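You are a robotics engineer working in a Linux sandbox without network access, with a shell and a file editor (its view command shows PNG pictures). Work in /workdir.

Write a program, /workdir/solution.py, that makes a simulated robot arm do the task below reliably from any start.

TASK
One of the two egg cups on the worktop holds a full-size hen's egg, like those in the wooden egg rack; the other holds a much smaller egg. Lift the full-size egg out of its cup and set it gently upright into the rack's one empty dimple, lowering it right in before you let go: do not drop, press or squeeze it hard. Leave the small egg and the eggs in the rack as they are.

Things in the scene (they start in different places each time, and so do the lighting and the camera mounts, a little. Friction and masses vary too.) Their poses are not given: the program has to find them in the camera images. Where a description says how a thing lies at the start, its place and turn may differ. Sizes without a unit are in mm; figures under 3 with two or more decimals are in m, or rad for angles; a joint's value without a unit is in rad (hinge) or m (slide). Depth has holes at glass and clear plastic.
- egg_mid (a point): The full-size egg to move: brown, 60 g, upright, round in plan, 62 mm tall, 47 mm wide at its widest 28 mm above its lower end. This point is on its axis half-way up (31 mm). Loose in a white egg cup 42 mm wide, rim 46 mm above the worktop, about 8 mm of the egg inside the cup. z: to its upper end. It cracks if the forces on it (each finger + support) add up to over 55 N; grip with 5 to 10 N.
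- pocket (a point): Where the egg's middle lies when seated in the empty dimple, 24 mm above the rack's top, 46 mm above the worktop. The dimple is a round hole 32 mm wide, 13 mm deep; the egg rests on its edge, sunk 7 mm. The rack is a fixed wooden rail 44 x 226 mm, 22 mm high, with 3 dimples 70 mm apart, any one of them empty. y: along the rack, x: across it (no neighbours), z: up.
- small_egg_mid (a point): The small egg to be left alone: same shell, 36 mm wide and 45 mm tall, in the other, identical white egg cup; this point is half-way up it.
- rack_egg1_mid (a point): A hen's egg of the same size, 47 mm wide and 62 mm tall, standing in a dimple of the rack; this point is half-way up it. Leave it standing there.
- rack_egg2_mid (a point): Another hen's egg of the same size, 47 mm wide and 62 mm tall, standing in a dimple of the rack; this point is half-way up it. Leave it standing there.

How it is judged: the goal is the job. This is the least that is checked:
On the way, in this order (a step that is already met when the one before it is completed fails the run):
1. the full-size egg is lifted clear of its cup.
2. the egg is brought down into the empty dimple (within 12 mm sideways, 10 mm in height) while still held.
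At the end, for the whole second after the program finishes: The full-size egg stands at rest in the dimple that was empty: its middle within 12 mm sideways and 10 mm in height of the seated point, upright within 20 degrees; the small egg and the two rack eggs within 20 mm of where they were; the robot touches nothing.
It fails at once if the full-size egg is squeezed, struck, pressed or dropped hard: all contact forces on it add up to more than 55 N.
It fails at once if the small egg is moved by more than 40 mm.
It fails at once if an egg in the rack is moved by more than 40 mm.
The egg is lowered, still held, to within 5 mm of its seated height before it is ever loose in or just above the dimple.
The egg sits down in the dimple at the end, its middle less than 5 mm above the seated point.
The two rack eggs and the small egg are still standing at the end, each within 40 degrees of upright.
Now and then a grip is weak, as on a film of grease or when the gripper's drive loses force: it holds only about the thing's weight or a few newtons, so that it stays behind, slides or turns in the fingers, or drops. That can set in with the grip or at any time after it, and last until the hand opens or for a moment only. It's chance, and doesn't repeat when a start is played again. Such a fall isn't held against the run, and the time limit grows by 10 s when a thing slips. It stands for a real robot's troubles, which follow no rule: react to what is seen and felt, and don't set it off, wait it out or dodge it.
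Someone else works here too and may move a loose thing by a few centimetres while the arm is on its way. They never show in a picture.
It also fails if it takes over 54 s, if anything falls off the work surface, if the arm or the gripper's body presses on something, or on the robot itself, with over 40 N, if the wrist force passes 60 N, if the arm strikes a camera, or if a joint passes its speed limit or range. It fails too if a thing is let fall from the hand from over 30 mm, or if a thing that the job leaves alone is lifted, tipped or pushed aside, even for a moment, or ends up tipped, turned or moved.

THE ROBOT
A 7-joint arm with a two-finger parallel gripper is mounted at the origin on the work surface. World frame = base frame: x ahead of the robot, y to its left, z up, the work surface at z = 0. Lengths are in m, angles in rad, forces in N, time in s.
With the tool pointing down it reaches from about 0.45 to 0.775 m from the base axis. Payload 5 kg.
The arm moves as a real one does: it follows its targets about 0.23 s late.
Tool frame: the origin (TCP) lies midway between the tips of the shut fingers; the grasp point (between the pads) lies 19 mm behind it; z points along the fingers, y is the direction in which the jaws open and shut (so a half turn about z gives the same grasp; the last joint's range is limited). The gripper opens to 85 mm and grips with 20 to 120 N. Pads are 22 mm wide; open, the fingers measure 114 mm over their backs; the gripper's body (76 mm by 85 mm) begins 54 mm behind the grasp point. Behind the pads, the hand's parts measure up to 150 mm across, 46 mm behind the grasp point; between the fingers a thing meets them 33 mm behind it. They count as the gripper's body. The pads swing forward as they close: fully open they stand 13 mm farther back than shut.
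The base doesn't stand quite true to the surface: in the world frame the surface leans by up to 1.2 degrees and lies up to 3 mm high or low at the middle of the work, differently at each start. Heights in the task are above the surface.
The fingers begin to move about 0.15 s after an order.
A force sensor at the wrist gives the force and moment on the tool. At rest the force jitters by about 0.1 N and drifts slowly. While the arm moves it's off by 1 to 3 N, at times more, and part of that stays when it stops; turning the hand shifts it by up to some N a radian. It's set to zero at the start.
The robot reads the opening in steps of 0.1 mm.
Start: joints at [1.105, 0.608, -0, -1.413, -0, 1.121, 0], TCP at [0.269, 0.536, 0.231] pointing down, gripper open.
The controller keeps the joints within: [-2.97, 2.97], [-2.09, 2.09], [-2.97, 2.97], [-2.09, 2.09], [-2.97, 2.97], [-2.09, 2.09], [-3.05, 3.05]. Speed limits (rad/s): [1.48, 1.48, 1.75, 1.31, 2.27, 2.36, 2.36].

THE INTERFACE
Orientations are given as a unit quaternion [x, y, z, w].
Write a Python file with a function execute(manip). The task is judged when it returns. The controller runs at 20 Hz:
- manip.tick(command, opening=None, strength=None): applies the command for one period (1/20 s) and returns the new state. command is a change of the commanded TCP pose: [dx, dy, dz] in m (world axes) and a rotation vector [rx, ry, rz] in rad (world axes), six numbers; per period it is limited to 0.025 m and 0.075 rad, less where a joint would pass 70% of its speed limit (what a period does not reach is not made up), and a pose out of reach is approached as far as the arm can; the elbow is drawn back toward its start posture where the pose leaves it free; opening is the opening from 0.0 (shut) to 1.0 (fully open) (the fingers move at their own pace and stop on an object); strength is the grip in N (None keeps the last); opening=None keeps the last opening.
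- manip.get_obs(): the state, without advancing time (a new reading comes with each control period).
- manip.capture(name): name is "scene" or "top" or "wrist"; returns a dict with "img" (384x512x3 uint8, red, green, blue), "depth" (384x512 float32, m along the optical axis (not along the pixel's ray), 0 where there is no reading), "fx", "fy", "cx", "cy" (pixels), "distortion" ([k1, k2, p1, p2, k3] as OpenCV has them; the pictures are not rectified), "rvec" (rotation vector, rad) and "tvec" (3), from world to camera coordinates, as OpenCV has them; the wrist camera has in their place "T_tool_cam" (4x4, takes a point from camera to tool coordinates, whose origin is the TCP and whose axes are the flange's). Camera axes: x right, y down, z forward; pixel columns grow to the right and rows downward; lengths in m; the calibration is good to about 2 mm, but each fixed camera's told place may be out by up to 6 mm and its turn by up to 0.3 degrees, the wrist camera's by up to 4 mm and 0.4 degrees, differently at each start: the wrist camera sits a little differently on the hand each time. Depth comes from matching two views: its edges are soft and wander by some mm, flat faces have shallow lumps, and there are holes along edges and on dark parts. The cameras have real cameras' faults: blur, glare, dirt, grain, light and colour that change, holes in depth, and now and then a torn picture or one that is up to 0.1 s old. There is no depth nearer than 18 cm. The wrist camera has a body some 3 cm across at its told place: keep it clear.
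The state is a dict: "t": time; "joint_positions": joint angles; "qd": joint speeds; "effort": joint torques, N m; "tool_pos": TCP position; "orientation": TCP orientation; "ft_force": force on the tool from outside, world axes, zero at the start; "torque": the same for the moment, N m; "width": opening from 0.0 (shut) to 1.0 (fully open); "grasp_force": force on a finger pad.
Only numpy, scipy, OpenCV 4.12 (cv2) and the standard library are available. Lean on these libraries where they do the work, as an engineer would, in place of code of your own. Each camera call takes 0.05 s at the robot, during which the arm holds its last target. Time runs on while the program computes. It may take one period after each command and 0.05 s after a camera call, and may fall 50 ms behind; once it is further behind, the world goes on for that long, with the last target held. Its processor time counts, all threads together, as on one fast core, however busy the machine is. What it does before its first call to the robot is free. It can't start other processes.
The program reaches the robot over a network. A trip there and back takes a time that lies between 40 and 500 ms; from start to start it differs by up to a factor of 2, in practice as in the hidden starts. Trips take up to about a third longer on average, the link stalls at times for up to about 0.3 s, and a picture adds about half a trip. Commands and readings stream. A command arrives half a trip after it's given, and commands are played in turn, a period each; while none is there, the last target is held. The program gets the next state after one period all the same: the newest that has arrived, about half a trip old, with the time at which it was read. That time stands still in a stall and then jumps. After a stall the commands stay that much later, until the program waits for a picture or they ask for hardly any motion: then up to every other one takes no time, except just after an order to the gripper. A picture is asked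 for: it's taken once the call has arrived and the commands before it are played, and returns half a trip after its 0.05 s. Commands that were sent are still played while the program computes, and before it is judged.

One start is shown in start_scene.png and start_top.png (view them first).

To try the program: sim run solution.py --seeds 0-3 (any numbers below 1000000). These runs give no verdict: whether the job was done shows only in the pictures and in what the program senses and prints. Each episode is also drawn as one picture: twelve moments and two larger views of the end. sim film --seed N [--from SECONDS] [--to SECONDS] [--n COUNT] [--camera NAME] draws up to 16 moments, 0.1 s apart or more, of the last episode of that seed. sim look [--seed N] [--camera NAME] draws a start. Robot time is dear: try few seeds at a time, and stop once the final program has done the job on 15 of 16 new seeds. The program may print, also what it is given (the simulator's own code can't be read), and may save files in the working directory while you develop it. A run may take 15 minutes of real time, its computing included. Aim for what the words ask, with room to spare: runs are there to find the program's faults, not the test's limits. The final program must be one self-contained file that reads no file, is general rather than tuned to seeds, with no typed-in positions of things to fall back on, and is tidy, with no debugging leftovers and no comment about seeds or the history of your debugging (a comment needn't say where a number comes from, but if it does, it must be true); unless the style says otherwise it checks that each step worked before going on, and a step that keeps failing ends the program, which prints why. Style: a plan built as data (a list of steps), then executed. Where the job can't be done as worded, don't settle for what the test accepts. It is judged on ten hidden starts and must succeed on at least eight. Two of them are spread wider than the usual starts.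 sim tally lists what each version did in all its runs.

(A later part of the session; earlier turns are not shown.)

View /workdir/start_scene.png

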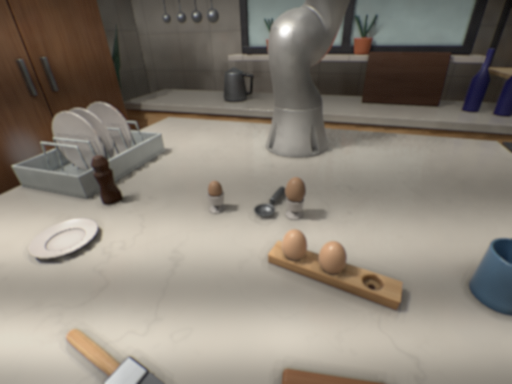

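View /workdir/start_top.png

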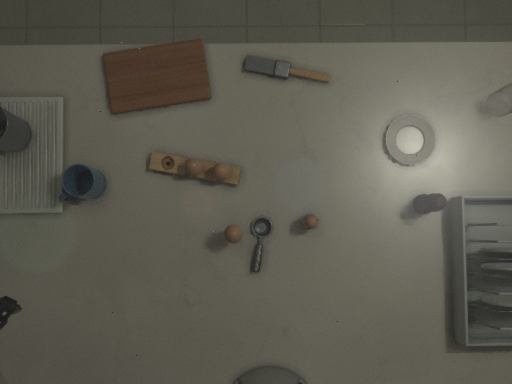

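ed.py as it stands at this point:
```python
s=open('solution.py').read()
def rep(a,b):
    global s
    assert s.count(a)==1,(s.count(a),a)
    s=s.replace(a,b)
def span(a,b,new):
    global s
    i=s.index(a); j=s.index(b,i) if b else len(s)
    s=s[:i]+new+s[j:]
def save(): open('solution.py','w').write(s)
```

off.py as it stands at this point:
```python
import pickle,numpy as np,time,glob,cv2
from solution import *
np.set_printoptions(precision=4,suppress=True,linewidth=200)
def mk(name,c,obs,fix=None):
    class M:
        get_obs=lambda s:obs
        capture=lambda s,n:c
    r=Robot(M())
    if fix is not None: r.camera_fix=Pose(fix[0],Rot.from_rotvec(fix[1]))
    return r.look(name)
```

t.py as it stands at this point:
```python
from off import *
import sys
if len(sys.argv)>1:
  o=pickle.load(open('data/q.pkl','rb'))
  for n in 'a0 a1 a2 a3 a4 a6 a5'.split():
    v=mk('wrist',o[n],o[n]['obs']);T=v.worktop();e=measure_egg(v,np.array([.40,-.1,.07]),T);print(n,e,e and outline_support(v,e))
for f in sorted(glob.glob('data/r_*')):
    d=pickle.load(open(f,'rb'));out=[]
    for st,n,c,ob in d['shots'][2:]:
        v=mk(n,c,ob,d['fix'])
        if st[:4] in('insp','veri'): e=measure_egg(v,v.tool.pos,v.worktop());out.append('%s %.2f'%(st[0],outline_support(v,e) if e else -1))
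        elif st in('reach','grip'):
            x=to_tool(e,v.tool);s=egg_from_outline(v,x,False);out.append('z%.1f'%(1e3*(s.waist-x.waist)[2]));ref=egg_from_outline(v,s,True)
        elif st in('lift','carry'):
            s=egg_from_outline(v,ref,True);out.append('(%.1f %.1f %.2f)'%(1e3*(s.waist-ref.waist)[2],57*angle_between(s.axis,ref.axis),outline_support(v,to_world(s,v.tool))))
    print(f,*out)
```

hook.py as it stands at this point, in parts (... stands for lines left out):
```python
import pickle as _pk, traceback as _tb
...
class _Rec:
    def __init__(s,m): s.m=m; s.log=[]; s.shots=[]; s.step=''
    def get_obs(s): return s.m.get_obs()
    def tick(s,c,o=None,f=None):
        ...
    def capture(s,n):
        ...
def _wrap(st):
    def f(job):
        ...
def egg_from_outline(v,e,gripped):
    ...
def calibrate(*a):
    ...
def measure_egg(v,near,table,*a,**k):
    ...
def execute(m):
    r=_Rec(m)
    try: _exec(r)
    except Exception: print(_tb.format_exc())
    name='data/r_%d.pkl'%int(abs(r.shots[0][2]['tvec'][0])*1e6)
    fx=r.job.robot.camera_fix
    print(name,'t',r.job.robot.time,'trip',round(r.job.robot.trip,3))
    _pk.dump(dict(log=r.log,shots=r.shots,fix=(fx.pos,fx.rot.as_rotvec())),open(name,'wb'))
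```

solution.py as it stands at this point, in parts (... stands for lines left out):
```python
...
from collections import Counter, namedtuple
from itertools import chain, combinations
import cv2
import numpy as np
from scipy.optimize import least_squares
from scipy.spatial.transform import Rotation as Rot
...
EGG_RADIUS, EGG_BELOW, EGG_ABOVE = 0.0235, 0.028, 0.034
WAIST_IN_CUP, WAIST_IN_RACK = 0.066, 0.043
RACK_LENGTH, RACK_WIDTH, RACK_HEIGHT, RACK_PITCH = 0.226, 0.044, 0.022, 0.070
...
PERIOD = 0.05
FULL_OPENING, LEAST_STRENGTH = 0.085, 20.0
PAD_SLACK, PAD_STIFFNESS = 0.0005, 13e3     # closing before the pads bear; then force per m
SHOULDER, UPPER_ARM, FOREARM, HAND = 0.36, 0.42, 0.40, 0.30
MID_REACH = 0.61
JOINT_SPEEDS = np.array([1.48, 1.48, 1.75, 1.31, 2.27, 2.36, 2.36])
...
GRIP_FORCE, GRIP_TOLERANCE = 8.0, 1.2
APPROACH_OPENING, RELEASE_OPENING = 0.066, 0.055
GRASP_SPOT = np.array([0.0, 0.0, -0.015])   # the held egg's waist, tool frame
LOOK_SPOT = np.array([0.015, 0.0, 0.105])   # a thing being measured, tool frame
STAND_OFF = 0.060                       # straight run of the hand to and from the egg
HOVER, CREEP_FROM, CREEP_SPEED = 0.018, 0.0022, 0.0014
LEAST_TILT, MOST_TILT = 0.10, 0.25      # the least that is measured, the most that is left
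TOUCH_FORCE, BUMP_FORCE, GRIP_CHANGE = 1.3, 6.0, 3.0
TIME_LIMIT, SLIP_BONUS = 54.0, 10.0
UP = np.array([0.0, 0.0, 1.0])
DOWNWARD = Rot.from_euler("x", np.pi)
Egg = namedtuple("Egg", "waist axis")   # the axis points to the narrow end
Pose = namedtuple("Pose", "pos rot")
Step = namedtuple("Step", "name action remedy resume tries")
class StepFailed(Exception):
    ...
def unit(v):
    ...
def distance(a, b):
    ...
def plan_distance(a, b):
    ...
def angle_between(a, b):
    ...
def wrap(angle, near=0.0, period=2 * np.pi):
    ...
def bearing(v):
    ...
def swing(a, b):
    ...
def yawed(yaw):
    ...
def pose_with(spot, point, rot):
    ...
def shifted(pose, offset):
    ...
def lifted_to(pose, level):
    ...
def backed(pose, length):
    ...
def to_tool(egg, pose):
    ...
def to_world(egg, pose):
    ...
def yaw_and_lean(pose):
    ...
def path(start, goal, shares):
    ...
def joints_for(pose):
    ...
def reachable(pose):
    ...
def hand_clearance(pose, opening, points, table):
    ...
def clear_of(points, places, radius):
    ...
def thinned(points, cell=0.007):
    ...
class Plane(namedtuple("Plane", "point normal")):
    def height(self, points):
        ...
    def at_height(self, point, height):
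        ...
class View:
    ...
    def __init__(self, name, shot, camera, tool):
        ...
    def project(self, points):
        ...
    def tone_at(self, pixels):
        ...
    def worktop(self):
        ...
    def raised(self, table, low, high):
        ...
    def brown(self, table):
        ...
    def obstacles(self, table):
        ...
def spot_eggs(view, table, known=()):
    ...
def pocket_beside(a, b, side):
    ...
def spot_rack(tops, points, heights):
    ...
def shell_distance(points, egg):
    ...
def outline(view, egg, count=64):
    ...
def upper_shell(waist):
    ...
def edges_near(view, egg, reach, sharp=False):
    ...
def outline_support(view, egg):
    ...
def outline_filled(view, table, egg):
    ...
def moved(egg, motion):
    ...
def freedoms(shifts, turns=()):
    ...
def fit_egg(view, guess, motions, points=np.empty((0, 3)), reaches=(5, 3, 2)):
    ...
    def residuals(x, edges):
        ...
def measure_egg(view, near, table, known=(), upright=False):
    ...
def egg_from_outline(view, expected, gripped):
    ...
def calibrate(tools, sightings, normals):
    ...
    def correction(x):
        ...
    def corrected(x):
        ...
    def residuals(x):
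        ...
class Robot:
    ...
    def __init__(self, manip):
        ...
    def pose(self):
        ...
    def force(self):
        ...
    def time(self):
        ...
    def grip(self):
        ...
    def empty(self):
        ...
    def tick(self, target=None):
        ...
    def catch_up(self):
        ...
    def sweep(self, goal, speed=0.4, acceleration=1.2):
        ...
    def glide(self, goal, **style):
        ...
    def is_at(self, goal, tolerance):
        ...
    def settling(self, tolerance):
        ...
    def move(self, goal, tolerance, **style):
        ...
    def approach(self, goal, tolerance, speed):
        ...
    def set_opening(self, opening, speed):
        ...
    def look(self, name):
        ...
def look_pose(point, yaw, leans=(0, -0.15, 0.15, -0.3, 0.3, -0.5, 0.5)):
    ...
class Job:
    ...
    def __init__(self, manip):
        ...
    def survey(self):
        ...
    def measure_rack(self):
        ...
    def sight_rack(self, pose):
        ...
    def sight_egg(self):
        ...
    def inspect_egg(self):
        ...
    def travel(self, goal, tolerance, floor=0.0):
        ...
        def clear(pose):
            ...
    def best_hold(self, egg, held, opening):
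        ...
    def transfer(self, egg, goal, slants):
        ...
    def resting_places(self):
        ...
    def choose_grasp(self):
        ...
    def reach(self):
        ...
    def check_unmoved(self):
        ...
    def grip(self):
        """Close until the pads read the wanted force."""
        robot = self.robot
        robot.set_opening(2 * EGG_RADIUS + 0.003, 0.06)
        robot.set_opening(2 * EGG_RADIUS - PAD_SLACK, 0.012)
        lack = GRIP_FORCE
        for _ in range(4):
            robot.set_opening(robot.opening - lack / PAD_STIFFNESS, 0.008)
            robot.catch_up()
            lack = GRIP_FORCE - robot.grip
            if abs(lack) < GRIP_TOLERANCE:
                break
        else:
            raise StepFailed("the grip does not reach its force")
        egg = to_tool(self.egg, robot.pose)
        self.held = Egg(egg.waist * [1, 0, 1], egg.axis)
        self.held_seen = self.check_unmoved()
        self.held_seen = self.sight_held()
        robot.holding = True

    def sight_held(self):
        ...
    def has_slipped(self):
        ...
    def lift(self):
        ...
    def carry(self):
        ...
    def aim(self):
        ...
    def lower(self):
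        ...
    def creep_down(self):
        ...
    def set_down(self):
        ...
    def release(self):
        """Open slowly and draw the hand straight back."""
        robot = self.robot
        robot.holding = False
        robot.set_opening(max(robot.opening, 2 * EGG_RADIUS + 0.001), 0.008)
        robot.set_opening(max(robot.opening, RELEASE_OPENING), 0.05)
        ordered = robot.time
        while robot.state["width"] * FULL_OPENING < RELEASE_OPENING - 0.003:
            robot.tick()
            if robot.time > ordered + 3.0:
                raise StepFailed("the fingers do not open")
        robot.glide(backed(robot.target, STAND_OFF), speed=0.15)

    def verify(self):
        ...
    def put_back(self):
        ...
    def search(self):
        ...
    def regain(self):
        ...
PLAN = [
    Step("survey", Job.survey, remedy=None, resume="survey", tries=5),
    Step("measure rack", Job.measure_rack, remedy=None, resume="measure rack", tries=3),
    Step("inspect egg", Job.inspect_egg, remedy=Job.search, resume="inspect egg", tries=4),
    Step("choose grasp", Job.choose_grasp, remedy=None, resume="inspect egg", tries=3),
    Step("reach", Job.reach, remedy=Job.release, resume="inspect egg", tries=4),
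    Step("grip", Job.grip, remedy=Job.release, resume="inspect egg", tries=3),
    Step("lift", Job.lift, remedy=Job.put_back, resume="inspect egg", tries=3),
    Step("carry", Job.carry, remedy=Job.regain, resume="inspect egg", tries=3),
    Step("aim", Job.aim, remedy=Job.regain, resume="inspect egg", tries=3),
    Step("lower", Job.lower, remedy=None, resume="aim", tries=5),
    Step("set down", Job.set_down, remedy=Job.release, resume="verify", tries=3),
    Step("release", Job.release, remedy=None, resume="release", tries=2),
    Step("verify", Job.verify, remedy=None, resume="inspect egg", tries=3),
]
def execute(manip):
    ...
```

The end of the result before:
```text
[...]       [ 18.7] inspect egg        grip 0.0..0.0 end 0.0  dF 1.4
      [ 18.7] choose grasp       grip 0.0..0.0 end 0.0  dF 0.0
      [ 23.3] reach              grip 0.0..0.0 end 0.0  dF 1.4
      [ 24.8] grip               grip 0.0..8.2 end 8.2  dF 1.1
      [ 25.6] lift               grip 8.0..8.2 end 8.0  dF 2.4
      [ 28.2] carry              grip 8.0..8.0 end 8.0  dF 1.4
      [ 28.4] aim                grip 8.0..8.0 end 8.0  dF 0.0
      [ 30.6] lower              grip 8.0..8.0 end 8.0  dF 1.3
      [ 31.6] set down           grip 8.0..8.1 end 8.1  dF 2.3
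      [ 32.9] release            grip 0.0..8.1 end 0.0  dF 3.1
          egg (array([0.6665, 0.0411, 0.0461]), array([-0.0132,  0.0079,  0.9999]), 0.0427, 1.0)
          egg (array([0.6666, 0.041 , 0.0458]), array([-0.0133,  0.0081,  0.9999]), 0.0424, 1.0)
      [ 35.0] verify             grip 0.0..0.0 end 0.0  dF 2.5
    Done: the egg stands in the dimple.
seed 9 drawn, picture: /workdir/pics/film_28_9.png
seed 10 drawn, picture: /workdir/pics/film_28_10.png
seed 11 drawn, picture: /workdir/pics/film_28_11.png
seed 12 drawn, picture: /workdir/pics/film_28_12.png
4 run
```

```bash
cd /workdir; sed -i "s/,'trip',round(r.job.robot.trip,3))/)/" hook.py
cat > e6.py <<'EOF'
from ed import *
rep('''            if abs(lack) < GRIP_TOLERANCE:
                break
        else:
            raise StepFailed("the grip does not reach its force")
''','''            if abs(lack) < GRIP_TOLERANCE or robot.width > robot.opening + PAD_SLACK:
                break
        if abs(lack) > GRIP_TOLERANCE:
            raise StepFailed("the grip does not reach its force")
''')
rep('robot.state["width"] * FULL_OPENING <','robot.width <')
rep('''    @property
    def empty''','''    @property
    def width(self):
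        return self.state["width"] * FULL_OPENING

    @property
    def empty''')
save()
EOF
python3 e6.py
cat > t.py <<'E'
from off import *
for f in sorted(glob.glob('data/r_*')):
    d=pickle.load(open(f,'rb'));out=[];n_c=0;sv=None
    for st,n,c,ob in d['shots']:
        v=mk(n,c,ob,d['fix'])
        if st=='survey' and n=='top': sv=max(spot_eggs(v,v.worktop()),key=lambda t:t[2])
        if st[:4]=='insp':
            e=measure_egg(v,v.tool.pos,v.worktop())
            if not out: out.append('moved %.0f'%(1e3*plan_distance(sv,e.waist)))
        elif st=='grip':
            s=egg_from_outline(v,to_tool(e,v.tool),False);ref=egg_from_outline(v,s,True)
        elif st in('lift','carry') and n=='wrist' and ob['grasp_force']>1:
            o=[]
            for sl,tu in((3,0),(7,0),(10,0),(0,.4),(0,-.4),(4,.3)):
                g=Egg(ref.waist-[0,0,sl*1e-3],Rot.from_euler('y',tu).apply(ref.axis));s=egg_from_outline(v,g,True)
                o.append((1e3*abs(s.waist-ref.waist)[2],57*angle_between(s.axis,ref.axis)) if s else (99,99))
            out.append('(%.1fmm %.0fdeg #%d)'%(*np.max(o,0),np.argmax(np.array(o)[:,1])));n_c+=1
            if n_c==3:break
        elif st=='carry': break
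    print(f,*out)
# planner over wide layouts
class M: get_obs=lambda s:d['shots'][0][3]
rng=np.random.default_rng(0);bad=0
for i in range(150):
    j=Job(M());j.table=Plane(np.zeros(3),UP)
    pol=lambda r,a,z:np.array([r*np.cos(a),r*np.sin(a),z])
    c=pol(rng.uniform(.46,.76),rng.uniform(-.5,.5),.043);y=np.pi/2+rng.uniform(-.8,.8);row=[c+pol(k*.07,y,0) for k in(-1,0,1)];p=row.pop(rng.integers(3))
    e=pol(rng.uniform(.36,.75),rng.uniform(-.8,.8),.066)
    if min(plan_distance(np.array(row+[p]),e))<.085 or np.hypot(*p[:2])>.79: continue
    j.rack_yaw=y;j.obstacles=np.vstack([upper_shell(w) for w in row]);j.pocket=Egg(p,UP);j.egg=Egg(e,UP)
    try:
        m=np.mean(row,0);yw=wrap(y+np.pi/2,bearing(m),np.pi);look_pose(m,yw+.7);look_pose(m,yw,(.35,-.35));look_pose(m,yw-.7)
        yw=wrap(y,yw-.7,np.pi);j.robot.target=look_pose(e,np.clip(yw,bearing(e)-2.3,bearing(e)+2.3));j.choose_grasp()
    except StepFailed as x: print(x,e,p)
E
python3 t.py; sed -n '/^# -* the robot/,$p' solution.py
```

```text
data/r_13560.pkl moved 8 (0.2mm 1deg #2) (0.9mm 2deg #2) (0.3mm 1deg #4)
data/r_16467.pkl moved 2 (0.1mm 2deg #3) (0.1mm 1deg #3) (0.2mm 1deg #5)
data/r_16686.pkl moved 9 (1.3mm 5deg #1) (1.7mm 8deg #3) (0.7mm 1deg #4)
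data/r_19432.pkl moved 5 (0.5mm 2deg #4) (0.3mm 3deg #3) (0.4mm 4deg #3)
data/r_2344.pkl moved 8 (0.1mm 0deg #3) (0.5mm 4deg #4) (0.2mm 2deg #3)
data/r_31586.pkl moved 4 (0.3mm 1deg #4) (0.4mm 2deg #0) (0.3mm 2deg #4)
data/r_34646.pkl moved 8 (1.1mm 5deg #2) (1.3mm 6deg #1) (1.1mm 3deg #5)
data/r_37994.pkl moved 6 (0.8mm 4deg #3) (1.1mm 5deg #1) (0.7mm 4deg #5)
data/r_4740.pkl moved 1 (0.4mm 1deg #2) (0.5mm 2deg #2) (0.5mm 1deg #5)
data/r_5442.pkl moved 4 (0.1mm 0deg #3) (0.3mm 1deg #2) (0.6mm 5deg #2)
data/r_56650.pkl moved 6 (0.1mm 1deg #2) (0.7mm 1deg #2) (0.1mm 2deg #3)
data/r_7452.pkl moved 6 (0.1mm 0deg #4) (0.5mm 7deg #3) (0.5mm 7deg #4)
data/r_971.pkl moved 3 (0.7mm 3deg #5)
data/r_9888.pkl moved 3 (0.3mm 3deg #3) (0.7mm 1deg #0) (0.1mm 2deg #4)
# ---------------------------------------------------------------- the robot

class Robot:
    """Keeps track of the commanded pose, and moves, grips and takes pictures."""

    def __init__(self, manip):
        self.manip = manip
        self.state = manip.get_obs()
        self.target = self.home = self.pose
        self.opening = FULL_OPENING
        self.camera_fix = Pose(np.zeros(3), Rot.identity())
        self.holding, self.empty_ticks = False, 0

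    @property
    def pose(self):
        return Pose(np.array(self.state["tool_pos"]), Rot.from_quat(self.state["orientation"]))

    @property
    def force(self):
        return np.array(self.state["ft_force"])

    @property
    def time(self):
        return self.state["t"]

    @property
    def grip(self):
        return self.state["grasp_force"]

    @property
    def width(self):
        return self.state["width"] * FULL_OPENING

    @property
    def empty(self):
        return self.grip < 0.05

    def tick(self, target=None):
        target = target or self.target
        command = np.r_[target.pos - self.target.pos, (target.rot * self.target.rot.inv()).as_rotvec()]
        self.state = self.manip.tick(command, self.opening / FULL_OPENING, LEAST_STRENGTH)
        self.target = target
        self.empty_ticks = self.empty_ticks + 1 if self.empty else 0
        if self.holding and self.empty_ticks > 3:
            raise StepFailed("the egg has slipped out of the fingers")

    def catch_up(self):
        """Hold still until all orders have taken effect; a picture comes only after they are played."""
        for _ in range(6):
            self.tick()
        self.manip.capture("wrist")
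        self.state = self.manip.get_obs()

    def sweep(self, goal, speed=0.4, acceleration=1.2):
        """The targets, a period apart, of a smooth straight move."""
        start = self.target
        (yaw0, lean0), (yaw1, lean1) = yaw_and_lean(start), yaw_and_lean(goal)
        length, turn = distance(start.pos, goal.pos), np.hypot(yaw1 - yaw0, distance(lean0, lean1))
        if length < 1e-5 and turn < 1e-4:
            return []
        joints = np.unwrap([joints_for(p) for p in path(start, goal, np.linspace(0, 1, 9))], axis=0)
        joint_time = min(8 * (abs(np.diff(joints, axis=0)) / JOINT_SPEEDS).max() / 0.65, 3.0)
        duration = max(1.5 * max(length / speed, turn / 1.4, joint_time),
                       np.sqrt(6 * length / acceleration), np.sqrt(6 * turn / 5.0), 3 * PERIOD)
        u = np.linspace(0, 1, int(np.ceil(duration / PERIOD)) + 1)[1:]
        return path(start, goal, 3 * u ** 2 - 2 * u ** 3)

    def glide(self, goal, **style):
        """Send a move without waiting for the arm."""
        for pose in self.sweep(goal, **style):
            self.tick(pose)

    def is_at(self, goal, tolerance):
        return (distance(self.pose.pos, goal.pos) < tolerance
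                and (self.pose.rot * goal.rot.inv()).magnitude() < 4 * tolerance)

    def settling(self, tolerance):
        """Yields the target until the arm is there or has come to rest short of it."""
        moving = self.time
        while not self.is_at(self.target, tolerance) and self.time - moving < 1.0:
            yield self.target
            if abs(self.state["qd"]).max() > 0.02:
                moving = self.time

    def move(self, goal, tolerance, **style):
        """Move through free space, making up for what the controller's limits cut off."""
        for _ in range(3):
            for pose in chain(self.sweep(goal, **style), self.settling(tolerance)):
                self.tick(pose)
            if self.is_at(goal, tolerance):
                return
            self.target = self.pose
        raise StepFailed("the arm does not reach its goal")

    def approach(self, goal, tolerance, speed):
        """Move toward things; recoil at once if the wrist or the pads feel a change."""
        start, force, grip = self.target, self.force, self.grip
        for pose in chain(self.sweep(goal, speed), self.settling(tolerance)):
            self.tick(pose)
            if distance(self.force, force) > BUMP_FORCE or abs(self.grip - grip) > GRIP_CHANGE:
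                back = start.pos - goal.pos + 0.001 * UP
                refuge = Pose(self.pose.pos + 0.006 * unit(back), self.target.rot)
                count = int(distance(refuge.pos, self.target.pos) / 0.012) + 1
                for step in path(self.target, refuge, np.linspace(0, 1, count + 1)[1:]):
                    self.tick(step)
                self.catch_up()
                raise StepFailed("the hand felt a knock or a slip")
        if not self.is_at(goal, tolerance):
            self.target = self.pose
            raise StepFailed("the arm stops short")

    def set_opening(self, opening, speed):
        count = int(np.ceil(abs(opening - self.opening) / (speed * PERIOD)))
        for value in np.linspace(self.opening, opening, count + 1)[1:]:
            self.opening = value
            self.tick()

    def look(self, name):
        shot = self.manip.capture(name)
        self.state = self.manip.get_obs()
        tool, fix = self.pose, self.camera_fix
        if name == "wrist":
            mount = np.array(shot["T_tool_cam"])
            camera = Pose(tool.pos + tool.rot.apply(fix.pos + fix.rot.apply(mount[:3, 3])),
                          tool.rot * fix.rot * Rot.from_matrix(mount[:3, :3]))
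        else:
            rot = Rot.from_rotvec(np.array(shot["rvec"])).inv()
            camera = Pose(-rot.apply(np.array(shot["tvec"])), rot)
        return View(name, shot, camera, tool)


def look_pose(point, yaw, leans=(0, -0.15, 0.15, -0.3, 0.3, -0.5, 0.5)):
    """A pose for measuring a point, with the first lean away from the base that is in reach."""
    for lean in leans:
        pose = pose_with(LOOK_SPOT, point, Rot.from_rotvec(lean * unit(np.cross(UP, point))) * yawed(yaw))
        if reachable(pose):
            return pose
    raise StepFailed("the thing to look at is out of reach")


# ---------------------------------------------------------------- the steps

class Job:
    """The steps of the plan, their remedies, and what they have found out."""

    def __init__(self, manip):
        self.robot = Robot(manip)
        self.deadline = TIME_LIMIT
        self.table = None
        self.scenery = None         # obstacle points from the survey
        self.obstacles = None       # the same with those last seen around the egg
        self.rack_eggs = self.empty_side = self.rack_yaw = self.pocket = None
        self.bystanders = []        # tops of the eggs to leave alone
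        self.egg = self.goal = None         # where the egg is and where it goes next
        self.grasp = self.seat = None       # tool poses for taking it and putting it down
        self.held = self.held_seen = None   # the gripped egg (tool frame): as it is, as it shows

    # -- finding things

    def survey(self):
        """Find the rack and the full-size egg with the fixed cameras."""
        views = [self.robot.look(name) for name in ("top", "scene")]
        tables = [view.worktop() for view in views]
        self.table = tables[0]
        tops, points, heights = [], [], []
        for view, table in zip(views, tables):
            tops += [self.table.at_height(top, table.height(top)) for top in spot_eggs(view, table)
                     if all(plan_distance(top, other) > 0.035 for other in tops)]
            points.append(view.points[view.valid][::2])
            heights.append(table.height(points[-1]))
        rack_high = [top for top in tops if abs(self.table.height(top) - WAIST_IN_RACK - EGG_ABOVE) < 0.013]
        a, b, self.empty_side = spot_rack(rack_high, np.vstack(points), np.concatenate(heights))
        self.rack_eggs = np.array([self.table.at_height(top, WAIST_IN_RACK) for top in (a, b)])
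        misfits = [abs(self.table.height(top) - WAIST_IN_CUP - EGG_ABOVE) for top in tops]
        if min(misfits) > 0.012:
            raise StepFailed("no full-size egg in a cup is in sight")
        top = tops.pop(int(np.argmin(misfits)))
        self.egg, self.bystanders = Egg(self.table.at_height(top, WAIST_IN_CUP), UP), tops
        points = views[0].obstacles(self.table)
        points = points[clear_of(points, [top, a, b], 0.04) & clear_of(points, self.robot.pose.pos, 0.15)]
        self.scenery = self.obstacles = points

    def measure_rack(self):
        """View the rack's eggs from three sides, to locate the dimple and calibrate the camera."""
        middle = self.rack_eggs.mean(0)
        yaw = wrap(bearing(self.rack_eggs[1] - self.rack_eggs[0]) + np.pi / 2, bearing(middle), np.pi)
        lean = 0.35 if np.hypot(*middle[:2]) < MID_REACH else -0.35
        poses = look_pose(middle, yaw + 0.7), look_pose(middle, yaw, (lean, -lean)), look_pose(middle, yaw - 0.7)
        fix, waists, normal = calibrate(*zip(*[self.sight_rack(pose) for pose in poses]))
        if abs(distance(*waists) - RACK_PITCH * (1 if self.empty_side else 2)) > 0.004:
            raise StepFailed("the rack eggs are not spaced like the dimples")
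        self.robot.camera_fix, self.rack_eggs, self.rack_yaw = fix, waists, bearing(waists[1] - waists[0])
        self.table = Plane(waists.mean(0) - WAIST_IN_RACK * normal, normal)
        self.pocket = Egg(self.table.at_height(pocket_beside(*waists, self.empty_side), WAIST_IN_RACK), normal)
        survey_error = middle - waists.mean(0)
        self.bystanders = np.array(self.bystanders) - survey_error
        self.scenery = self.obstacles = np.vstack([self.scenery - survey_error, *map(upper_shell, waists)])

    def sight_rack(self, pose):
        self.travel(pose, 0.0005)
        for _ in range(3):
            view = self.robot.look("wrist")
            table = view.worktop()
            eggs = [measure_egg(view, near, table, upright=True) for near in self.rack_eggs]
            if all(egg and distance(egg.waist, near) < 0.03 for egg, near in zip(eggs, self.rack_eggs)):
                return view.tool, np.array([egg.waist for egg in eggs]), table.normal
        raise StepFailed("the wrist camera does not see both rack eggs")

    def sight_egg(self):
        """Measure the egg until two pictures agree; False if they never do."""
        last = None
        for _ in range(4):
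            view = self.robot.look("wrist")
            table = view.worktop()
            egg = measure_egg(view, self.egg.waist, table, self.rack_eggs)
            if egg is None:
                continue
            self.egg = egg
            if last and distance(egg.waist, last.waist) < 0.0012:
                upright = angle_between(egg.axis, table.normal) < LEAST_TILT
                self.egg = Egg((egg.waist + last.waist) / 2, self.table.normal if upright else egg.axis)
                points = view.obstacles(table)
                points = points[clear_of(points, [egg.waist, *self.rack_eggs], 0.031)
                                & (shell_distance(points, egg) > 0.006)]
                self.obstacles = np.vstack([self.scenery, points])
                return True
            last = egg
        if last is None:
            raise StepFailed("the egg is not where it was expected")
        return False

    def inspect_egg(self):
        """Measure the egg from straight above, following it if it has moved."""
        self.robot.opening = FULL_OPENING
        for _ in range(6):
            aim = self.egg.waist
            yaw = wrap(self.rack_yaw, yaw_and_lean(self.robot.target)[0], np.pi)
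            self.travel(look_pose(aim, np.clip(yaw, bearing(aim) - 2.3, bearing(aim) + 2.3)), 0.0005)
            if self.sight_egg() and distance(self.egg.waist, aim) < 0.03:
                return
        raise StepFailed("the egg keeps moving")

    # -- planning

    def travel(self, goal, tolerance, floor=0.0):
        """Go to a pose at the lowest level, from a floor up, that clears hand and egg."""
        def clear(pose):
            return (hand_clearance(pose, robot.opening, points, self.table) > 0.015
                    and distance(points, pose.pos + pose.rot.apply(GRASP_SPOT)).min(initial=1) > 0.042)

        robot, points = self.robot, self.obstacles[self.obstacles[:, 2] > 0.05]
        for level in np.arange(max(floor, min(robot.target.pos[2], goal.pos[2])), 0.32, 0.02):
            start, end = lifted_to(robot.target, level), lifted_to(goal, level)
            if all(map(clear, path(start, end, np.linspace(0, 1, 12)))):
                robot.glide(start)
                robot.glide(end)
                robot.move(goal, tolerance)
                return
        raise StepFailed("there is no free way for the hand")

    def best_hold(self, egg, held, opening):
        """The cost and the tool pose that best have an egg held in a given way at a given pose."""
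        points = self.obstacles[plan_distance(self.obstacles, egg.waist) < 0.25]
        first = self.rack_yaw if angle_between(egg.axis, UP) < 0.5 else bearing(egg.axis)
        stance, hold = swing(UP, egg.axis), swing(held.axis, -UP)
        present_yaw = yaw_and_lean(self.robot.target)[0]
        best = np.inf, None
        for rot in stance * yawed(first + np.arange(16) * np.pi / 8) * hold:
            rise = rot.as_matrix()[2]
            if abs(rise[1]) > 0.35 or rise[2] > -0.5:
                continue
            pose = pose_with(held.waist, egg.waist, rot)
            if reachable(pose) and reachable(backed(pose, STAND_OFF)):
                clearance = hand_clearance(pose, opening, points, self.table)
                if clearance > 0.002:
                    cost = 0.02 / min(clearance, 0.02) + 0.3 * abs(yaw_and_lean(pose)[0] - present_yaw)
                    best = min(best, (cost, pose), key=lambda option: option[0])
        return best

    def transfer(self, egg, goal, slants):
        """Tool poses at both ends, for the first slant of the fingers to the egg that suits both."""
        for slant in np.radians(slants):
            options = []
            for sign in (1, -1) if slant else (1,):
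                held = Egg(GRASP_SPOT, np.array([sign * np.sin(slant), 0.0, -np.cos(slant)]))
                cost, grasp = self.best_hold(egg, held, APPROACH_OPENING)
                seat_cost, seat = self.best_hold(goal, held, RELEASE_OPENING) if grasp else (0, None)
                if seat:
                    options.append((cost + seat_cost, grasp, seat))
            if options:
                return min(options, key=lambda option: option[0])[1:]
        return None

    def resting_places(self):
        """Ways to lay the egg on a free part of the worktop, for a second grasp."""
        spots = np.array([[r * np.cos(a), r * np.sin(a), 0.0] for r in MID_REACH - np.arange(4) * 0.04
                          for a in bearing(self.pocket.waist) + np.arange(-6, 7) * 0.1])
        room = np.array([plan_distance(self.obstacles, spot).min() for spot in spots])
        merit = np.minimum(room, 0.10) - 0.05 * plan_distance(spots, self.egg.waist)
        for spot in spots[np.argsort(-merit)[:2]]:
            for turn in (1.3, -1.3, 0.0):
                axis = Rot.from_euler("z", turn).apply(unit(spot))
                yield Egg(self.table.at_height(spot, EGG_RADIUS), axis)

    def choose_grasp(self):
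        """Plan straight to the dimple or, if one grasp can't right the egg, by way of the worktop."""
        slants = (0, 10, 20, 30, 40, 45, 50, 55)
        self.goal, poses = self.pocket, self.transfer(self.egg, self.pocket, slants)
        if not poses and angle_between(self.egg.axis, UP) > MOST_TILT:
            tilt = np.degrees(angle_between(self.egg.axis, UP))
            for self.goal in self.resting_places():
                poses = (self.transfer(self.goal, self.pocket, slants)
                         and self.transfer(self.egg, self.goal, ((90 + tilt) / 2, 65, 115)))
                if poses:
                    break
        if not poses:
            raise StepFailed("the egg can't be grasped where it is")
        self.grasp, self.seat = poses

    # -- handling the egg

    def reach(self):
        """Bring the fingers around the egg, checking on the way that it is still there."""
        self.robot.opening = APPROACH_OPENING
        self.travel(backed(self.grasp, STAND_OFF), 0.001)
        self.check_unmoved()
        self.robot.approach(self.grasp, 0.001, speed=0.10)
        self.check_unmoved()

    def check_unmoved(self):
        """Check that the egg shows where it was measured; returns it as seen (tool frame)."""
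        for _ in range(2):
            view = self.robot.look("wrist")
            seen = egg_from_outline(view, to_tool(self.egg, view.tool), gripped=False)
            if seen:
                miss = np.cross(to_world(seen, view.tool).waist - self.egg.waist,
                                unit(self.egg.waist - view.camera.pos))
                if np.linalg.norm(miss) < 0.0035:
                    return seen
        raise StepFailed("the egg has moved")

    def grip(self):
        """Close until the pads read the wanted force."""
        robot = self.robot
        robot.set_opening(2 * EGG_RADIUS + 0.003, 0.06)
        robot.set_opening(2 * EGG_RADIUS - PAD_SLACK, 0.012)
        lack = GRIP_FORCE
        for _ in range(4):
            robot.set_opening(robot.opening - lack / PAD_STIFFNESS, 0.008)
            robot.catch_up()
            lack = GRIP_FORCE - robot.grip
            if abs(lack) < GRIP_TOLERANCE or robot.width > robot.opening + PAD_SLACK:
                break
        if abs(lack) > GRIP_TOLERANCE:
            raise StepFailed("the grip does not reach its force")
        egg = to_tool(self.egg, robot.pose)
        self.held = Egg(egg.waist * [1, 0, 1], egg.axis)
        self.held_seen = self.check_unmoved()
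        self.held_seen = self.sight_held()
        robot.holding = True

    def sight_held(self):
        for _ in range(3):
            seen = egg_from_outline(self.robot.look("wrist"), self.held_seen, gripped=True)
            if seen and not self.robot.empty:
                return seen
        raise StepFailed("the egg is not between the fingers")

    def has_slipped(self):
        """Look at the held egg; if two pictures show it moved in the fingers, note its new pose."""
        for _ in range(2):
            seen = self.sight_held()
            slide, turn = seen.waist - self.held_seen.waist, swing(self.held_seen.axis, seen.axis)
            if self.robot.pose.rot.apply(slide)[2] > -0.0015 and turn.magnitude() < 2 * LEAST_TILT:
                return False
        self.held, self.held_seen = Egg(self.held.waist + slide, turn.apply(self.held.axis)), seen
        self.seat = pose_with(self.held.waist, self.goal.waist, self.seat.rot)
        self.deadline = TIME_LIMIT + SLIP_BONUS
        return True

    def lift(self):
        """Ease the egg off its support and check that it follows the hand."""
        self.robot.move(shifted(self.grasp, 0.006 * UP), 0.0015, acceleration=0.3)
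        if self.has_slipped():
            raise StepFailed("the egg slides in the fingers")

    def carry(self):
        """Take the egg above its goal; on a long way, over the heads of the other eggs."""
        level = self.seat.pos[2] + HOVER
        if plan_distance(self.egg.waist, self.goal.waist) > 0.02 and self.goal is self.pocket:
            level = self.seat.pos[2] + EGG_ABOVE + EGG_BELOW + 0.015
        self.travel(lifted_to(self.seat, level), 0.005, level)

    def aim(self):
        """Check how the egg sits in the fingers, and turn the hand to make up for a turn."""
        if self.has_slipped() and angle_between(self.seat.rot.apply(self.held.axis), self.goal.axis) > MOST_TILT:
            self.seat = self.best_hold(self.goal, self.held, RELEASE_OPENING)[1] or self.seat
            self.carry()

    def lower(self):
        """Bring the egg to just above its seat, with a last look for slip on the way."""
        self.robot.approach(shifted(self.seat, HOVER * UP), 0.004, speed=0.15)
        self.has_slipped()
        self.robot.approach(shifted(self.seat, CREEP_FROM * UP), 0.0007, speed=0.035)

    def creep_down(self):
        """Sink until the egg is borne and take the pressure off; returns the force that was met."""
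        robot = self.robot
        forces = [robot.force]
        while robot.target.pos[2] > self.seat.pos[2] - 0.003:
            read_at = robot.time
            robot.tick(shifted(robot.target, -CREEP_SPEED * PERIOD * UP))
            while robot.time == read_at:
                robot.tick()
            felt = robot.force - np.median(forces[-20:], axis=0)
            if felt[2] > TOUCH_FORCE:
                robot.tick(lifted_to(robot.target, robot.pose.pos[2]))
                return felt
            forces.append(robot.force)
        raise StepFailed("no touch is felt where the egg should be borne")

    def set_down(self):
        """Lower the egg until it sits, giving way to the dimple's edge if that comes early."""
        robot = self.robot
        for _ in range(6):
            felt = self.creep_down()
            if robot.pose.pos[2] < self.seat.pos[2] + 0.0015:
                return
            robot.tick(shifted(robot.target, 0.0008 * unit(felt) * [1, 1, 0]))
            robot.catch_up()
        raise StepFailed("the egg stops short of its seat")

    def release(self):
        """Open slowly and draw the hand straight back."""
        robot = self.robot
        robot.holding = False
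        robot.set_opening(max(robot.opening, 2 * EGG_RADIUS + 0.001), 0.008)
        robot.set_opening(max(robot.opening, RELEASE_OPENING), 0.05)
        ordered = robot.time
        while robot.width < RELEASE_OPENING - 0.003:
            robot.tick()
            if robot.time > ordered + 3.0:
                raise StepFailed("the fingers do not open")
        robot.glide(backed(robot.target, STAND_OFF), speed=0.15)

    def verify(self):
        self.egg = self.goal
        if self.goal is not self.pocket:
            raise StepFailed("the egg needs a second grasp to be stood up")
        self.inspect_egg()
        if distance(self.egg.waist, self.pocket.waist) > 0.004:
            raise StepFailed("the egg does not sit in the dimple")
        if angle_between(self.egg.axis, self.pocket.axis) > MOST_TILT:
            raise StepFailed("the egg leans in the dimple")

    # -- remedies

    def put_back(self):
        """Lower a sliding egg back to where it was taken from, and let go."""
        robot = self.robot
        robot.holding = False
        if not robot.empty:
            rise = to_world(self.held, robot.target).waist[2] - self.egg.waist[2]
            robot.move(shifted(robot.target, -max(rise - 0.002, 0.0) * UP), 0.001, speed=0.02)
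        self.release()

    def search(self):
        """Find a lost egg: from high above, then with the arm out of the top camera's way."""
        robot = self.robot
        robot.opening = FULL_OPENING
        for pose in (lifted_to(robot.target, robot.home.pos[2]), robot.home):
            self.travel(pose, 0.003)
            for name in ("wrist", "top", "scene"):
                view = robot.look(name)
                tops = [top for top in spot_eggs(view, view.worktop(), self.rack_eggs)
                        if plan_distance(self.bystanders, top).min() > 0.038]
                if tops:
                    self.egg = Egg(min(tops, key=lambda top: top[2]) - EGG_RADIUS * UP, UP)
                    return
        raise StepFailed("the egg is nowhere in sight")

    def regain(self):
        """After trouble in carrying: put the egg down if it is still held, else look for it."""
        robot = self.robot
        robot.holding = False
        if not robot.empty:
            self.travel(lifted_to(self.seat, robot.target.pos[2]), 0.001)
            robot.approach(shifted(self.seat, HOVER * UP), 0.001, speed=0.10)
            self.creep_down()
            self.egg = self.goal
            self.release()
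        else:
            self.deadline = TIME_LIMIT + SLIP_BONUS
            robot.opening = RELEASE_OPENING
            robot.glide(lifted_to(robot.target, robot.home.pos[2]))
            self.search()


# When a step fails, its remedy is applied and the plan resumes at the named step.
PLAN = [
    Step("survey", Job.survey, remedy=None, resume="survey", tries=5),
    Step("measure rack", Job.measure_rack, remedy=None, resume="measure rack", tries=3),
    Step("inspect egg", Job.inspect_egg, remedy=Job.search, resume="inspect egg", tries=4),
    Step("choose grasp", Job.choose_grasp, remedy=None, resume="inspect egg", tries=3),
    Step("reach", Job.reach, remedy=Job.release, resume="inspect egg", tries=4),
    Step("grip", Job.grip, remedy=Job.release, resume="inspect egg", tries=3),
    Step("lift", Job.lift, remedy=Job.put_back, resume="inspect egg", tries=3),
    Step("carry", Job.carry, remedy=Job.regain, resume="inspect egg", tries=3),
    Step("aim", Job.aim, remedy=Job.regain, resume="inspect egg", tries=3),
    Step("lower", Job.lower, remedy=None, resume="aim", tries=5),
    Step("set down", Job.set_down, remedy=Job.release, resume="verify", tries=3),
    Step("release", Job.release, remedy=None, resume="release", tries=2),
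    Step("verify", Job.verify, remedy=None, resume="inspect egg", tries=3),
]


def execute(manip):
    job, failures, index = Job(manip), Counter(), 0
    names = [step.name for step in PLAN]
    while index < len(PLAN):
        step = PLAN[index]
        if job.robot.time > job.deadline - 4.0 and not job.robot.holding:
            print(f"Stopped before '{step.name}': out of time.")
            return
        try:
            step.action(job)
            index += 1
        except StepFailed as failure:
            print(f"'{step.name}' failed: {failure}.")
            failures[step.name] += 1
            try:
                if step.remedy:
                    step.remedy(job)
            except StepFailed as setback:
                print(f"Stopped: {setback}.")
                return
            if failures[step.name] >= step.tries:
                print(f"Stopped: '{step.name}' failed {step.tries} times.")
                return
            index = names.index(step.resume)
    print("Done: the egg stands in the dimple.")
```

```bash
cd /workdir; cat > e7.py <<'EOF'
from ed import *
rep('''        level = self.seat.pos[2] + HOVER
        if plan_distance(self.egg.waist, self.goal.waist) > 0.02 and self.goal is self.pocket:
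''','''        level = self.seat.pos[2] + HOVER
        if plan_distance(self.egg.waist, self.goal.waist) > 0.02:
''')
rep('''    def verify(self):
''','''    def verify(self):
        """Look whether the egg stands in the dimple."""
''')
rep('''    print("Done: the egg stands in the dimple.")''','''    print(f"Done: the egg stands {1000 * distance(job.egg.waist, job.pocket.waist):.1f} mm from its seat, "
          f"within {np.degrees(max(angle_between(job.egg.axis, job.pocket.axis), LEAST_TILT)):.0f} "
          "degrees of upright.")''')
save()
EOF
python3 e7.py; cat > mv.py <<'E'

_done=set()
def _shift(st,off):
    def f(job):
        st.action(job)
        if st.name not in _done:
            _done.add(st.name); job.egg=Egg(job.egg.waist+off,job.egg.axis)
    return st._replace(action=f)
PLAN[0]=_shift(PLAN[0],np.array([.03,-.035,0])); PLAN[2]=_shift(PLAN[2],np.array([.0,.018,0]))
E
cat solution.py hook.py mv.py > devm.py; sim run devm.py --seeds 14 | grep -vE "egg \("
```

```text
seed 14: ran (32.01 s, 0.81 s of it while the program computed)
  peaks (forces smoothed over 0.04 s; joint_speed as a share of its limit): {'wrist_N': 2.58, 'joint_speed': 0.51}
  printed:
      [  0.3] survey             grip 0.0..0.0 end 0.0  dF 0.0
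          cal [0.5191 0.428  2.0322] [-0.0022 -0.0002  0.0005] gap 70.25
      [  7.8] measure rack       grip 0.0..0.0 end 0.0  dF 1.9
      [ 11.6] inspect egg        grip 0.0..0.0 end 0.0  dF 2.2
      [ 11.6] choose grasp       grip 0.0..0.0 end 0.0  dF 0.0
          hand None
          hand None
      [ 13.2] reach              grip 0.0..0.0 end 0.0  dF 1.6
    'reach' failed: the egg has moved.
      [ 15.2] inspect egg        grip 0.0..0.0 end 0.0  dF 0.9
      [ 15.2] choose grasp       grip 0.0..0.0 end 0.0  dF 0.0
          hand (array([-1. ,  0. ,  2.8]), 0.0, 1.0)
          hand (array([-0.2,  0. ,  0.6]), 0.0, 0.98)
      [ 18.3] reach              grip 0.0..0.0 end 0.0  dF 2.0
          hand (array([ 0.6,  0.4, -0.1]), 0.0, 0.94)
          hand (array([-0. ,  0. ,  0.3]), 1.7, 0.97)
      [ 19.9] grip               grip 0.0..8.1 end 8.1  dF 1.7
          hand (array([ 0. , -0. , -1.1]), 5.4, 0.95)
      [ 20.7] lift               grip 8.1..8.1 end 8.1  dF 2.4
      [ 22.8] carry              grip 8.1..8.1 end 8.1  dF 2.0
          hand (array([ 0. , -0. , -0.7]), 2.8, 0.8)
      [ 23.0] aim                grip 8.1..8.1 end 8.1  dF 0.0
          hand (array([ 0. , -0. , -1.1]), 5.5, 0.78)
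      [ 25.3] lower              grip 8.1..8.1 end 8.1  dF 1.4
      [ 27.3] set down           grip 8.1..8.2 end 8.2  dF 2.1
      [ 28.6] release            grip 0.0..8.2 end 0.0  dF 3.1
      [ 30.5] verify             grip 0.0..0.0 end 0.0  dF 1.6
    Done: the egg stands 0.7 mm from its seat, within 6 degrees of upright.
    data/r_29431.pkl t 30.5083
seed 14 drawn, picture: /workdir/pics/film_29_14.png
1 run
```

```bash
cd /workdir; sim run solution.py --seeds 100-107
```

```text
seed 100: ran (28.26 s, 0.61 s of it while the program computed)
  peaks (forces smoothed over 0.04 s; joint_speed as a share of its limit): {'wrist_N': 1.88, 'joint_speed': 0.51}
  printed:
    Done: the egg stands 0.8 mm from its seat, within 6 degrees of upright.
seed 101: ran (27.5 s, 0.73 s of it while the program computed)
  peaks (forces smoothed over 0.04 s; joint_speed as a share of its limit): {'wrist_N': 1.87, 'joint_speed': 0.5}
  printed:
    Done: the egg stands 1.0 mm from its seat, within 6 degrees of upright.
seed 102: ran (27.17 s, 0.49 s of it while the program computed)
  peaks (forces smoothed over 0.04 s; joint_speed as a share of its limit): {'wrist_N': 2.05, 'joint_speed': 0.51}
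  printed:
    Done: the egg stands 0.5 mm from its seat, within 6 degrees of upright.
seed 103: ran (30.17 s, 0.88 s of it while the program computed)
  peaks (forces smoothed over 0.04 s; joint_speed as a share of its limit): {'wrist_N': 2.11, 'joint_speed': 0.5}
  printed:
    Done: the egg stands 0.4 mm from its seat, within 6 degrees of upright.
seed 104: ran (25.66 s, 0.65 s of it while the program computed)
  peaks (forces smoothed over 0.04 s; joint_speed as a share of its limit): {'wrist_N': 2.19, 'joint_speed': 0.57}
  printed:
    Done: the egg stands 0.8 mm from its seat, within 6 degrees of upright.
seed 105: ran (26.37 s, 0.48 s of it while the program computed)
  peaks (forces smoothed over 0.04 s; joint_speed as a share of its limit): {'wrist_N': 1.99, 'joint_speed': 0.52}
  printed:
    Done: the egg stands 0.6 mm from its seat, within 6 degrees of upright.
seed 106: ran (28.03 s, 0.42 s of it while the program computed)
  peaks (forces smoothed over 0.04 s; joint_speed as a share of its limit): {'wrist_N': 3.4, 'joint_speed': 0.5}
  printed:
    Done: the egg stands 0.3 mm from its seat, within 6 degrees of upright.
seed 107: ran (28.06 s, 0.52 s of it while the program computed)
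  peaks (forces smoothed over 0.04 s; joint_speed as a share of its limit): {'wrist_N': 2.65, 'joint_speed': 0.52}
  printed:
    Done: the egg stands 0.7 mm from its seat, within 6 degrees of upright.
seed 100 drawn, picture: /workdir/pics/film_37_100.png
seed 101 drawn, picture: /workdir/pics/film_37_101.png
seed 102 drawn, picture: /workdir/pics/film_37_102.png
seed 103 drawn, picture: /workdir/pics/film_37_103.png
seed 104 drawn, picture: /workdir/pics/film_37_104.png
seed 105 drawn, picture: /workdir/pics/film_37_105.png
seed 106 drawn, picture: /workdir/pics/film_37_106.png
seed 107 drawn, picture: /workdir/pics/film_37_107.png
8 run
```

```bash
cd /workdir; sim run solution.py --seeds 108-115 | grep -v drawn; python3 - <<'E'
import cv2,glob,numpy as np
T=[]
for s in range(100,116):
    im=cv2.imread(glob.glob(f'pics/film_*_{s}.png')[0]);t=np.hstack([im[60:210,30:280],im[510:660,930:1180]]);t=cv2.resize(t,None,fx=1.5,fy=1.5,interpolation=cv2.INTER_CUBIC);cv2.putText(t,str(s),(4,18),0,.6,(0,255,255),2);T.append(t)
cv2.imwrite('a.png',np.vstack([np.hstack(T[i:i+2]) for i in range(0,16,2)]))
E
```

View /workdir/a.png

```text
seed 108: ran (25.84 s, 0.69 s of it while the program computed)
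  peaks (forces smoothed over 0.04 s; joint_speed as a share of its limit): {'wrist_N': 2.14, 'joint_speed': 0.51}
  printed:
    Done: the egg stands 0.6 mm from its seat, within 6 degrees of upright.
seed 109: ran (26.48 s, 0.69 s of it while the program computed)
  peaks (forces smoothed over 0.04 s; joint_speed as a share of its limit): {'wrist_N': 3.12, 'joint_speed': 0.51}
  printed:
    Done: the egg stands 0.1 mm from its seat, within 6 degrees of upright.
seed 110: ran (27.44 s, 0.76 s of it while the program computed)
  peaks (forces smoothed over 0.04 s; joint_speed as a share of its limit): {'wrist_N': 2.14, 'joint_speed': 0.56}
  printed:
    Done: the egg stands 0.7 mm from its seat, within 6 degrees of upright.
seed 111: ran (28.57 s, 0.81 s of it while the program computed)
  peaks (forces smoothed over 0.04 s; joint_speed as a share of its limit): {'wrist_N': 2.09, 'joint_speed': 0.52}
  printed:
    Done: the egg stands 0.6 mm from its seat, within 6 degrees of upright.
seed 112: ran (27.53 s, 0.53 s of it while the program computed)
  peaks (forces smoothed over 0.04 s; joint_speed as a share of its limit): {'wrist_N': 2.41, 'joint_speed': 0.55}
  printed:
    Done: the egg stands 1.1 mm from its seat, within 6 degrees of upright.
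seed 113: ran (28.13 s, 0.51 s of it while the program computed)
  peaks (forces smoothed over 0.04 s; joint_speed as a share of its limit): {'wrist_N': 2.69, 'joint_speed': 0.57}
  printed:
    Done: the egg stands 0.5 mm from its seat, within 6 degrees of upright.
seed 114: ran (28.07 s, 0.58 s of it while the program computed)
  peaks (forces smoothed over 0.04 s; joint_speed as a share of its limit): {'wrist_N': 2.55, 'joint_speed': 0.52}
  printed:
    Done: the egg stands 0.4 mm from its seat, within 6 degrees of upright.
seed 115: ran (25.94 s, 0.62 s of it while the program computed)
  peaks (forces smoothed over 0.04 s; joint_speed as a share of its limit): {'wrist_N': 2.88, 'joint_speed': 0.51}
  printed:
    Done: the egg stands 0.5 mm from its seat, within 6 degrees of upright.
8 run
```

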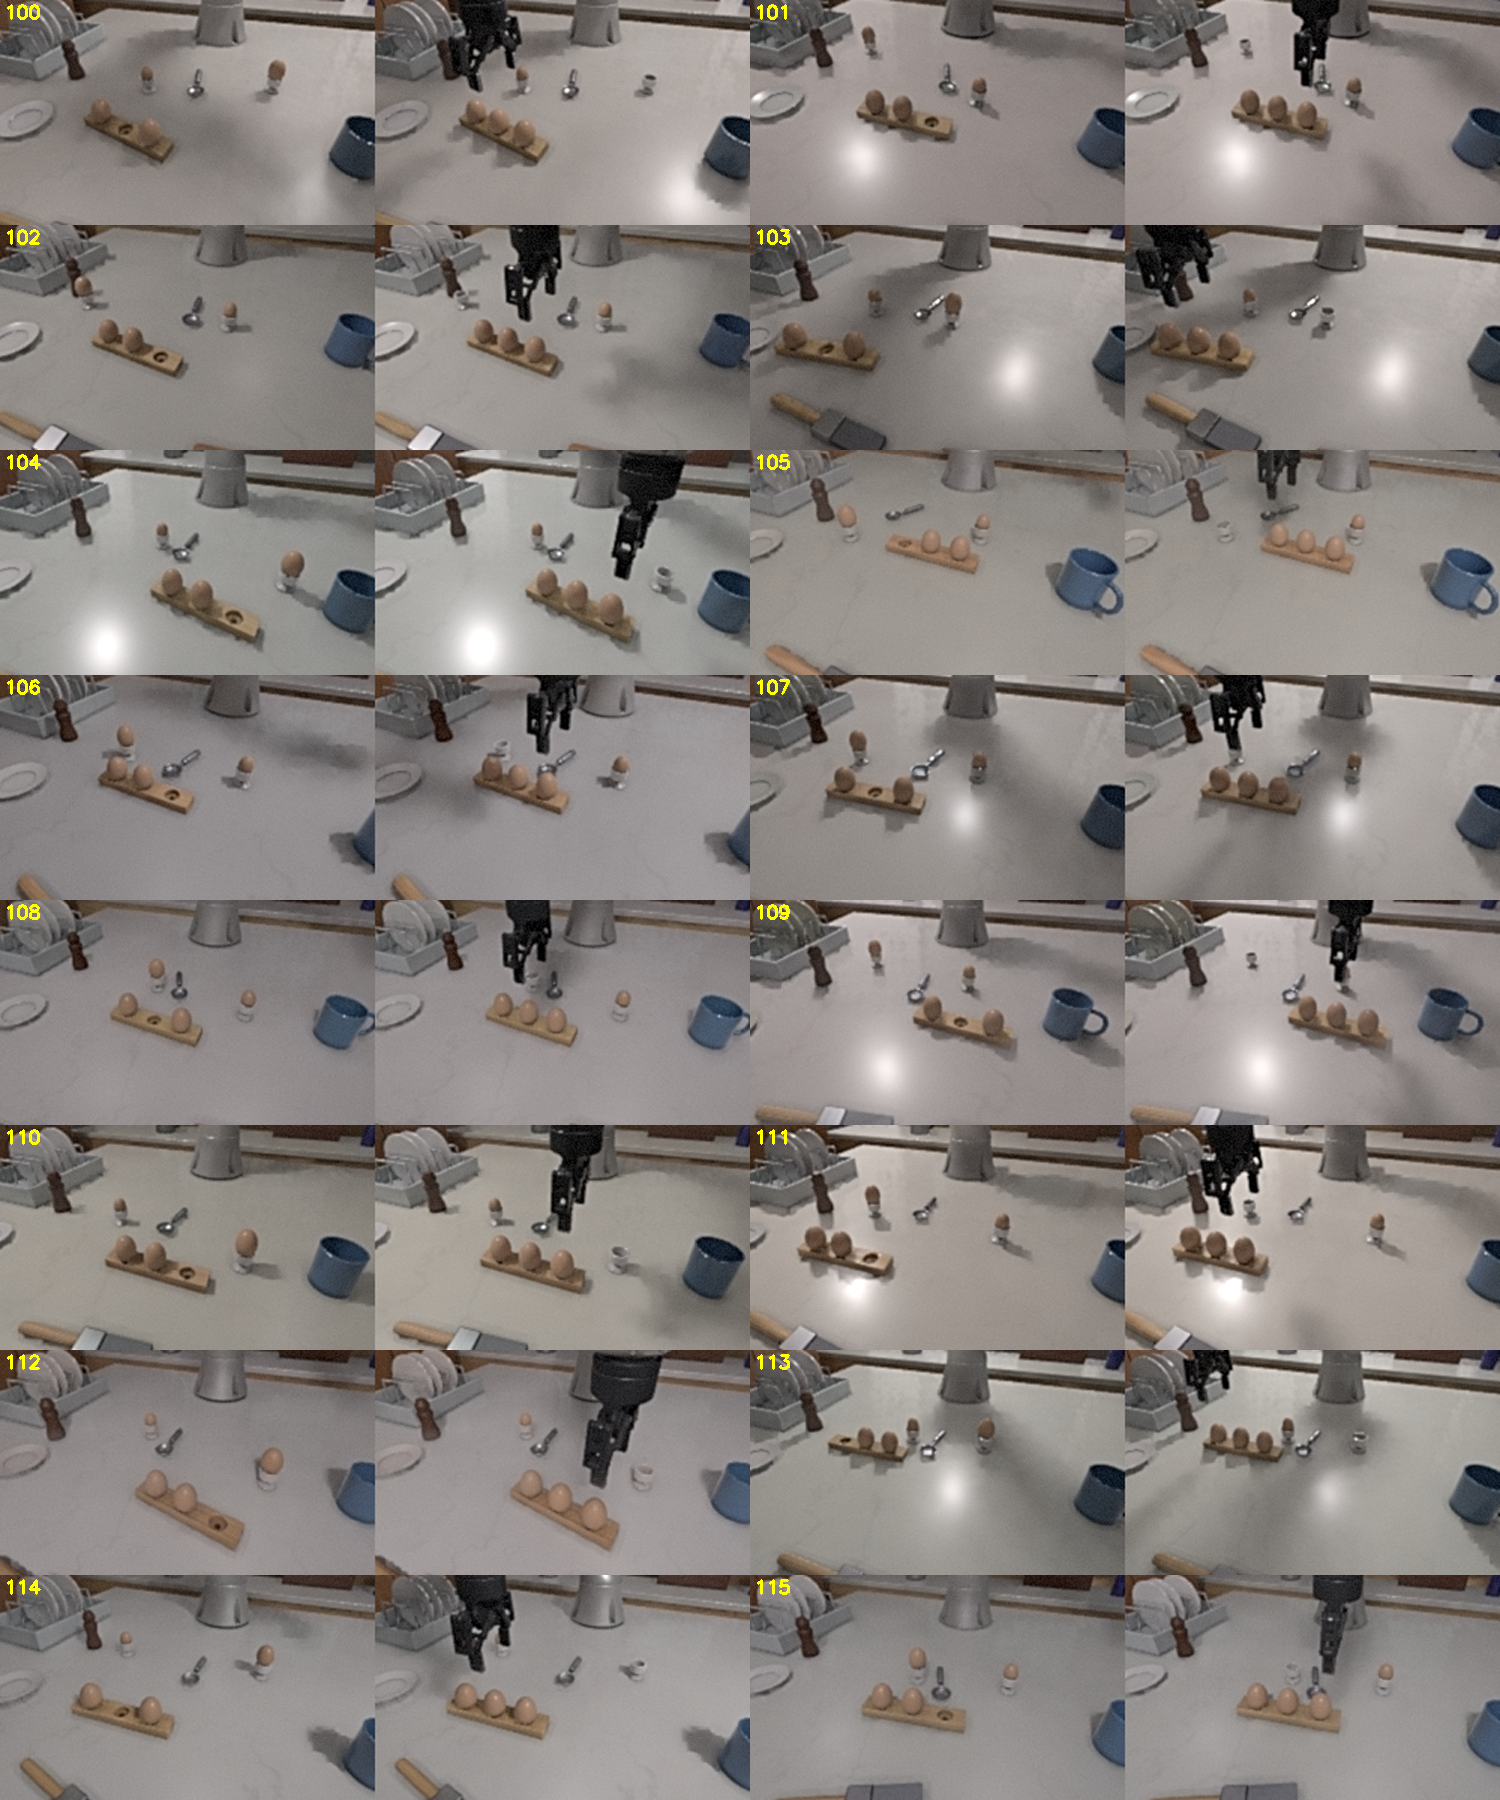

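```bash
cd /workdir; sim tally; grep -nE "seed|open\(|pickle|print\(" solution.py; mkdir -p dev; mv e[0-9].py ed.py t.py t2.py v.py w.py off.py hook.py fault.py mv.py dev*.py probe.py o.txt a.png b.png data dev/; ls
```

```text
version 1, probe.py: 1 runs, on seeds 0; peak wrist force 1 N, highest fall 0 mm, largest shift of a thing to be left alone 0 mm
version 2, probe.py: 1 runs, on seeds 0; peak wrist force 34 N, highest fall 0 mm, largest shift of a thing to be left alone 1 mm
version 3, dev.py: 3 runs, on seeds 1-3; peak wrist force 0 N, highest fall 0 mm, largest shift of a thing to be left alone 0 mm
version 4, dev.py: 3 runs, on seeds 1-3; peak wrist force 3 N, highest fall 0 mm, largest shift of a thing to be left alone 0 mm
version 5, dev.py: 4 runs, on seeds 0-1,4-5; peak wrist force 3 N, highest fall 0 mm, largest shift of a thing to be left alone 0 mm
version 6, dev.py: 8 runs, on seeds 6-13; peak wrist force 4 N, highest fall 0 mm, largest shift of a thing to be left alone 0 mm
version 7, devf.py: 4 runs, on seeds 6-9; peak wrist force 54 N, highest fall 79 mm, largest shift of a thing to be left alone 0 mm
version 8, devf.py: 4 runs, on seeds 9-12; peak wrist force 5 N, highest fall 43 mm, largest shift of a thing to be left alone 2 mm
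version 9, devm.py: 1 runs, on seeds 14; peak wrist force 3 N, highest fall 0 mm, largest shift of a thing to be left alone 0 mm
version 10, solution.py as it stands: 16 runs, on seeds 100-115; peak wrist force 3 N, highest fall 0 mm, largest shift of a thing to be left alone 0 mm
961:            print(f"Stopped before '{step.name}': out of time.")
967:            print(f"'{step.name}' failed: {failure}.")
973:                print(f"Stopped: {setback}.")
976:                print(f"Stopped: '{step.name}' failed {step.tries} times.")
979:    print(f"Done: the egg stands {1000 * distance(job.egg.waist, job.pocket.waist):.1f} mm from its seat, "
dev
pics
solution.py
start_scene.png
start_top.png
```

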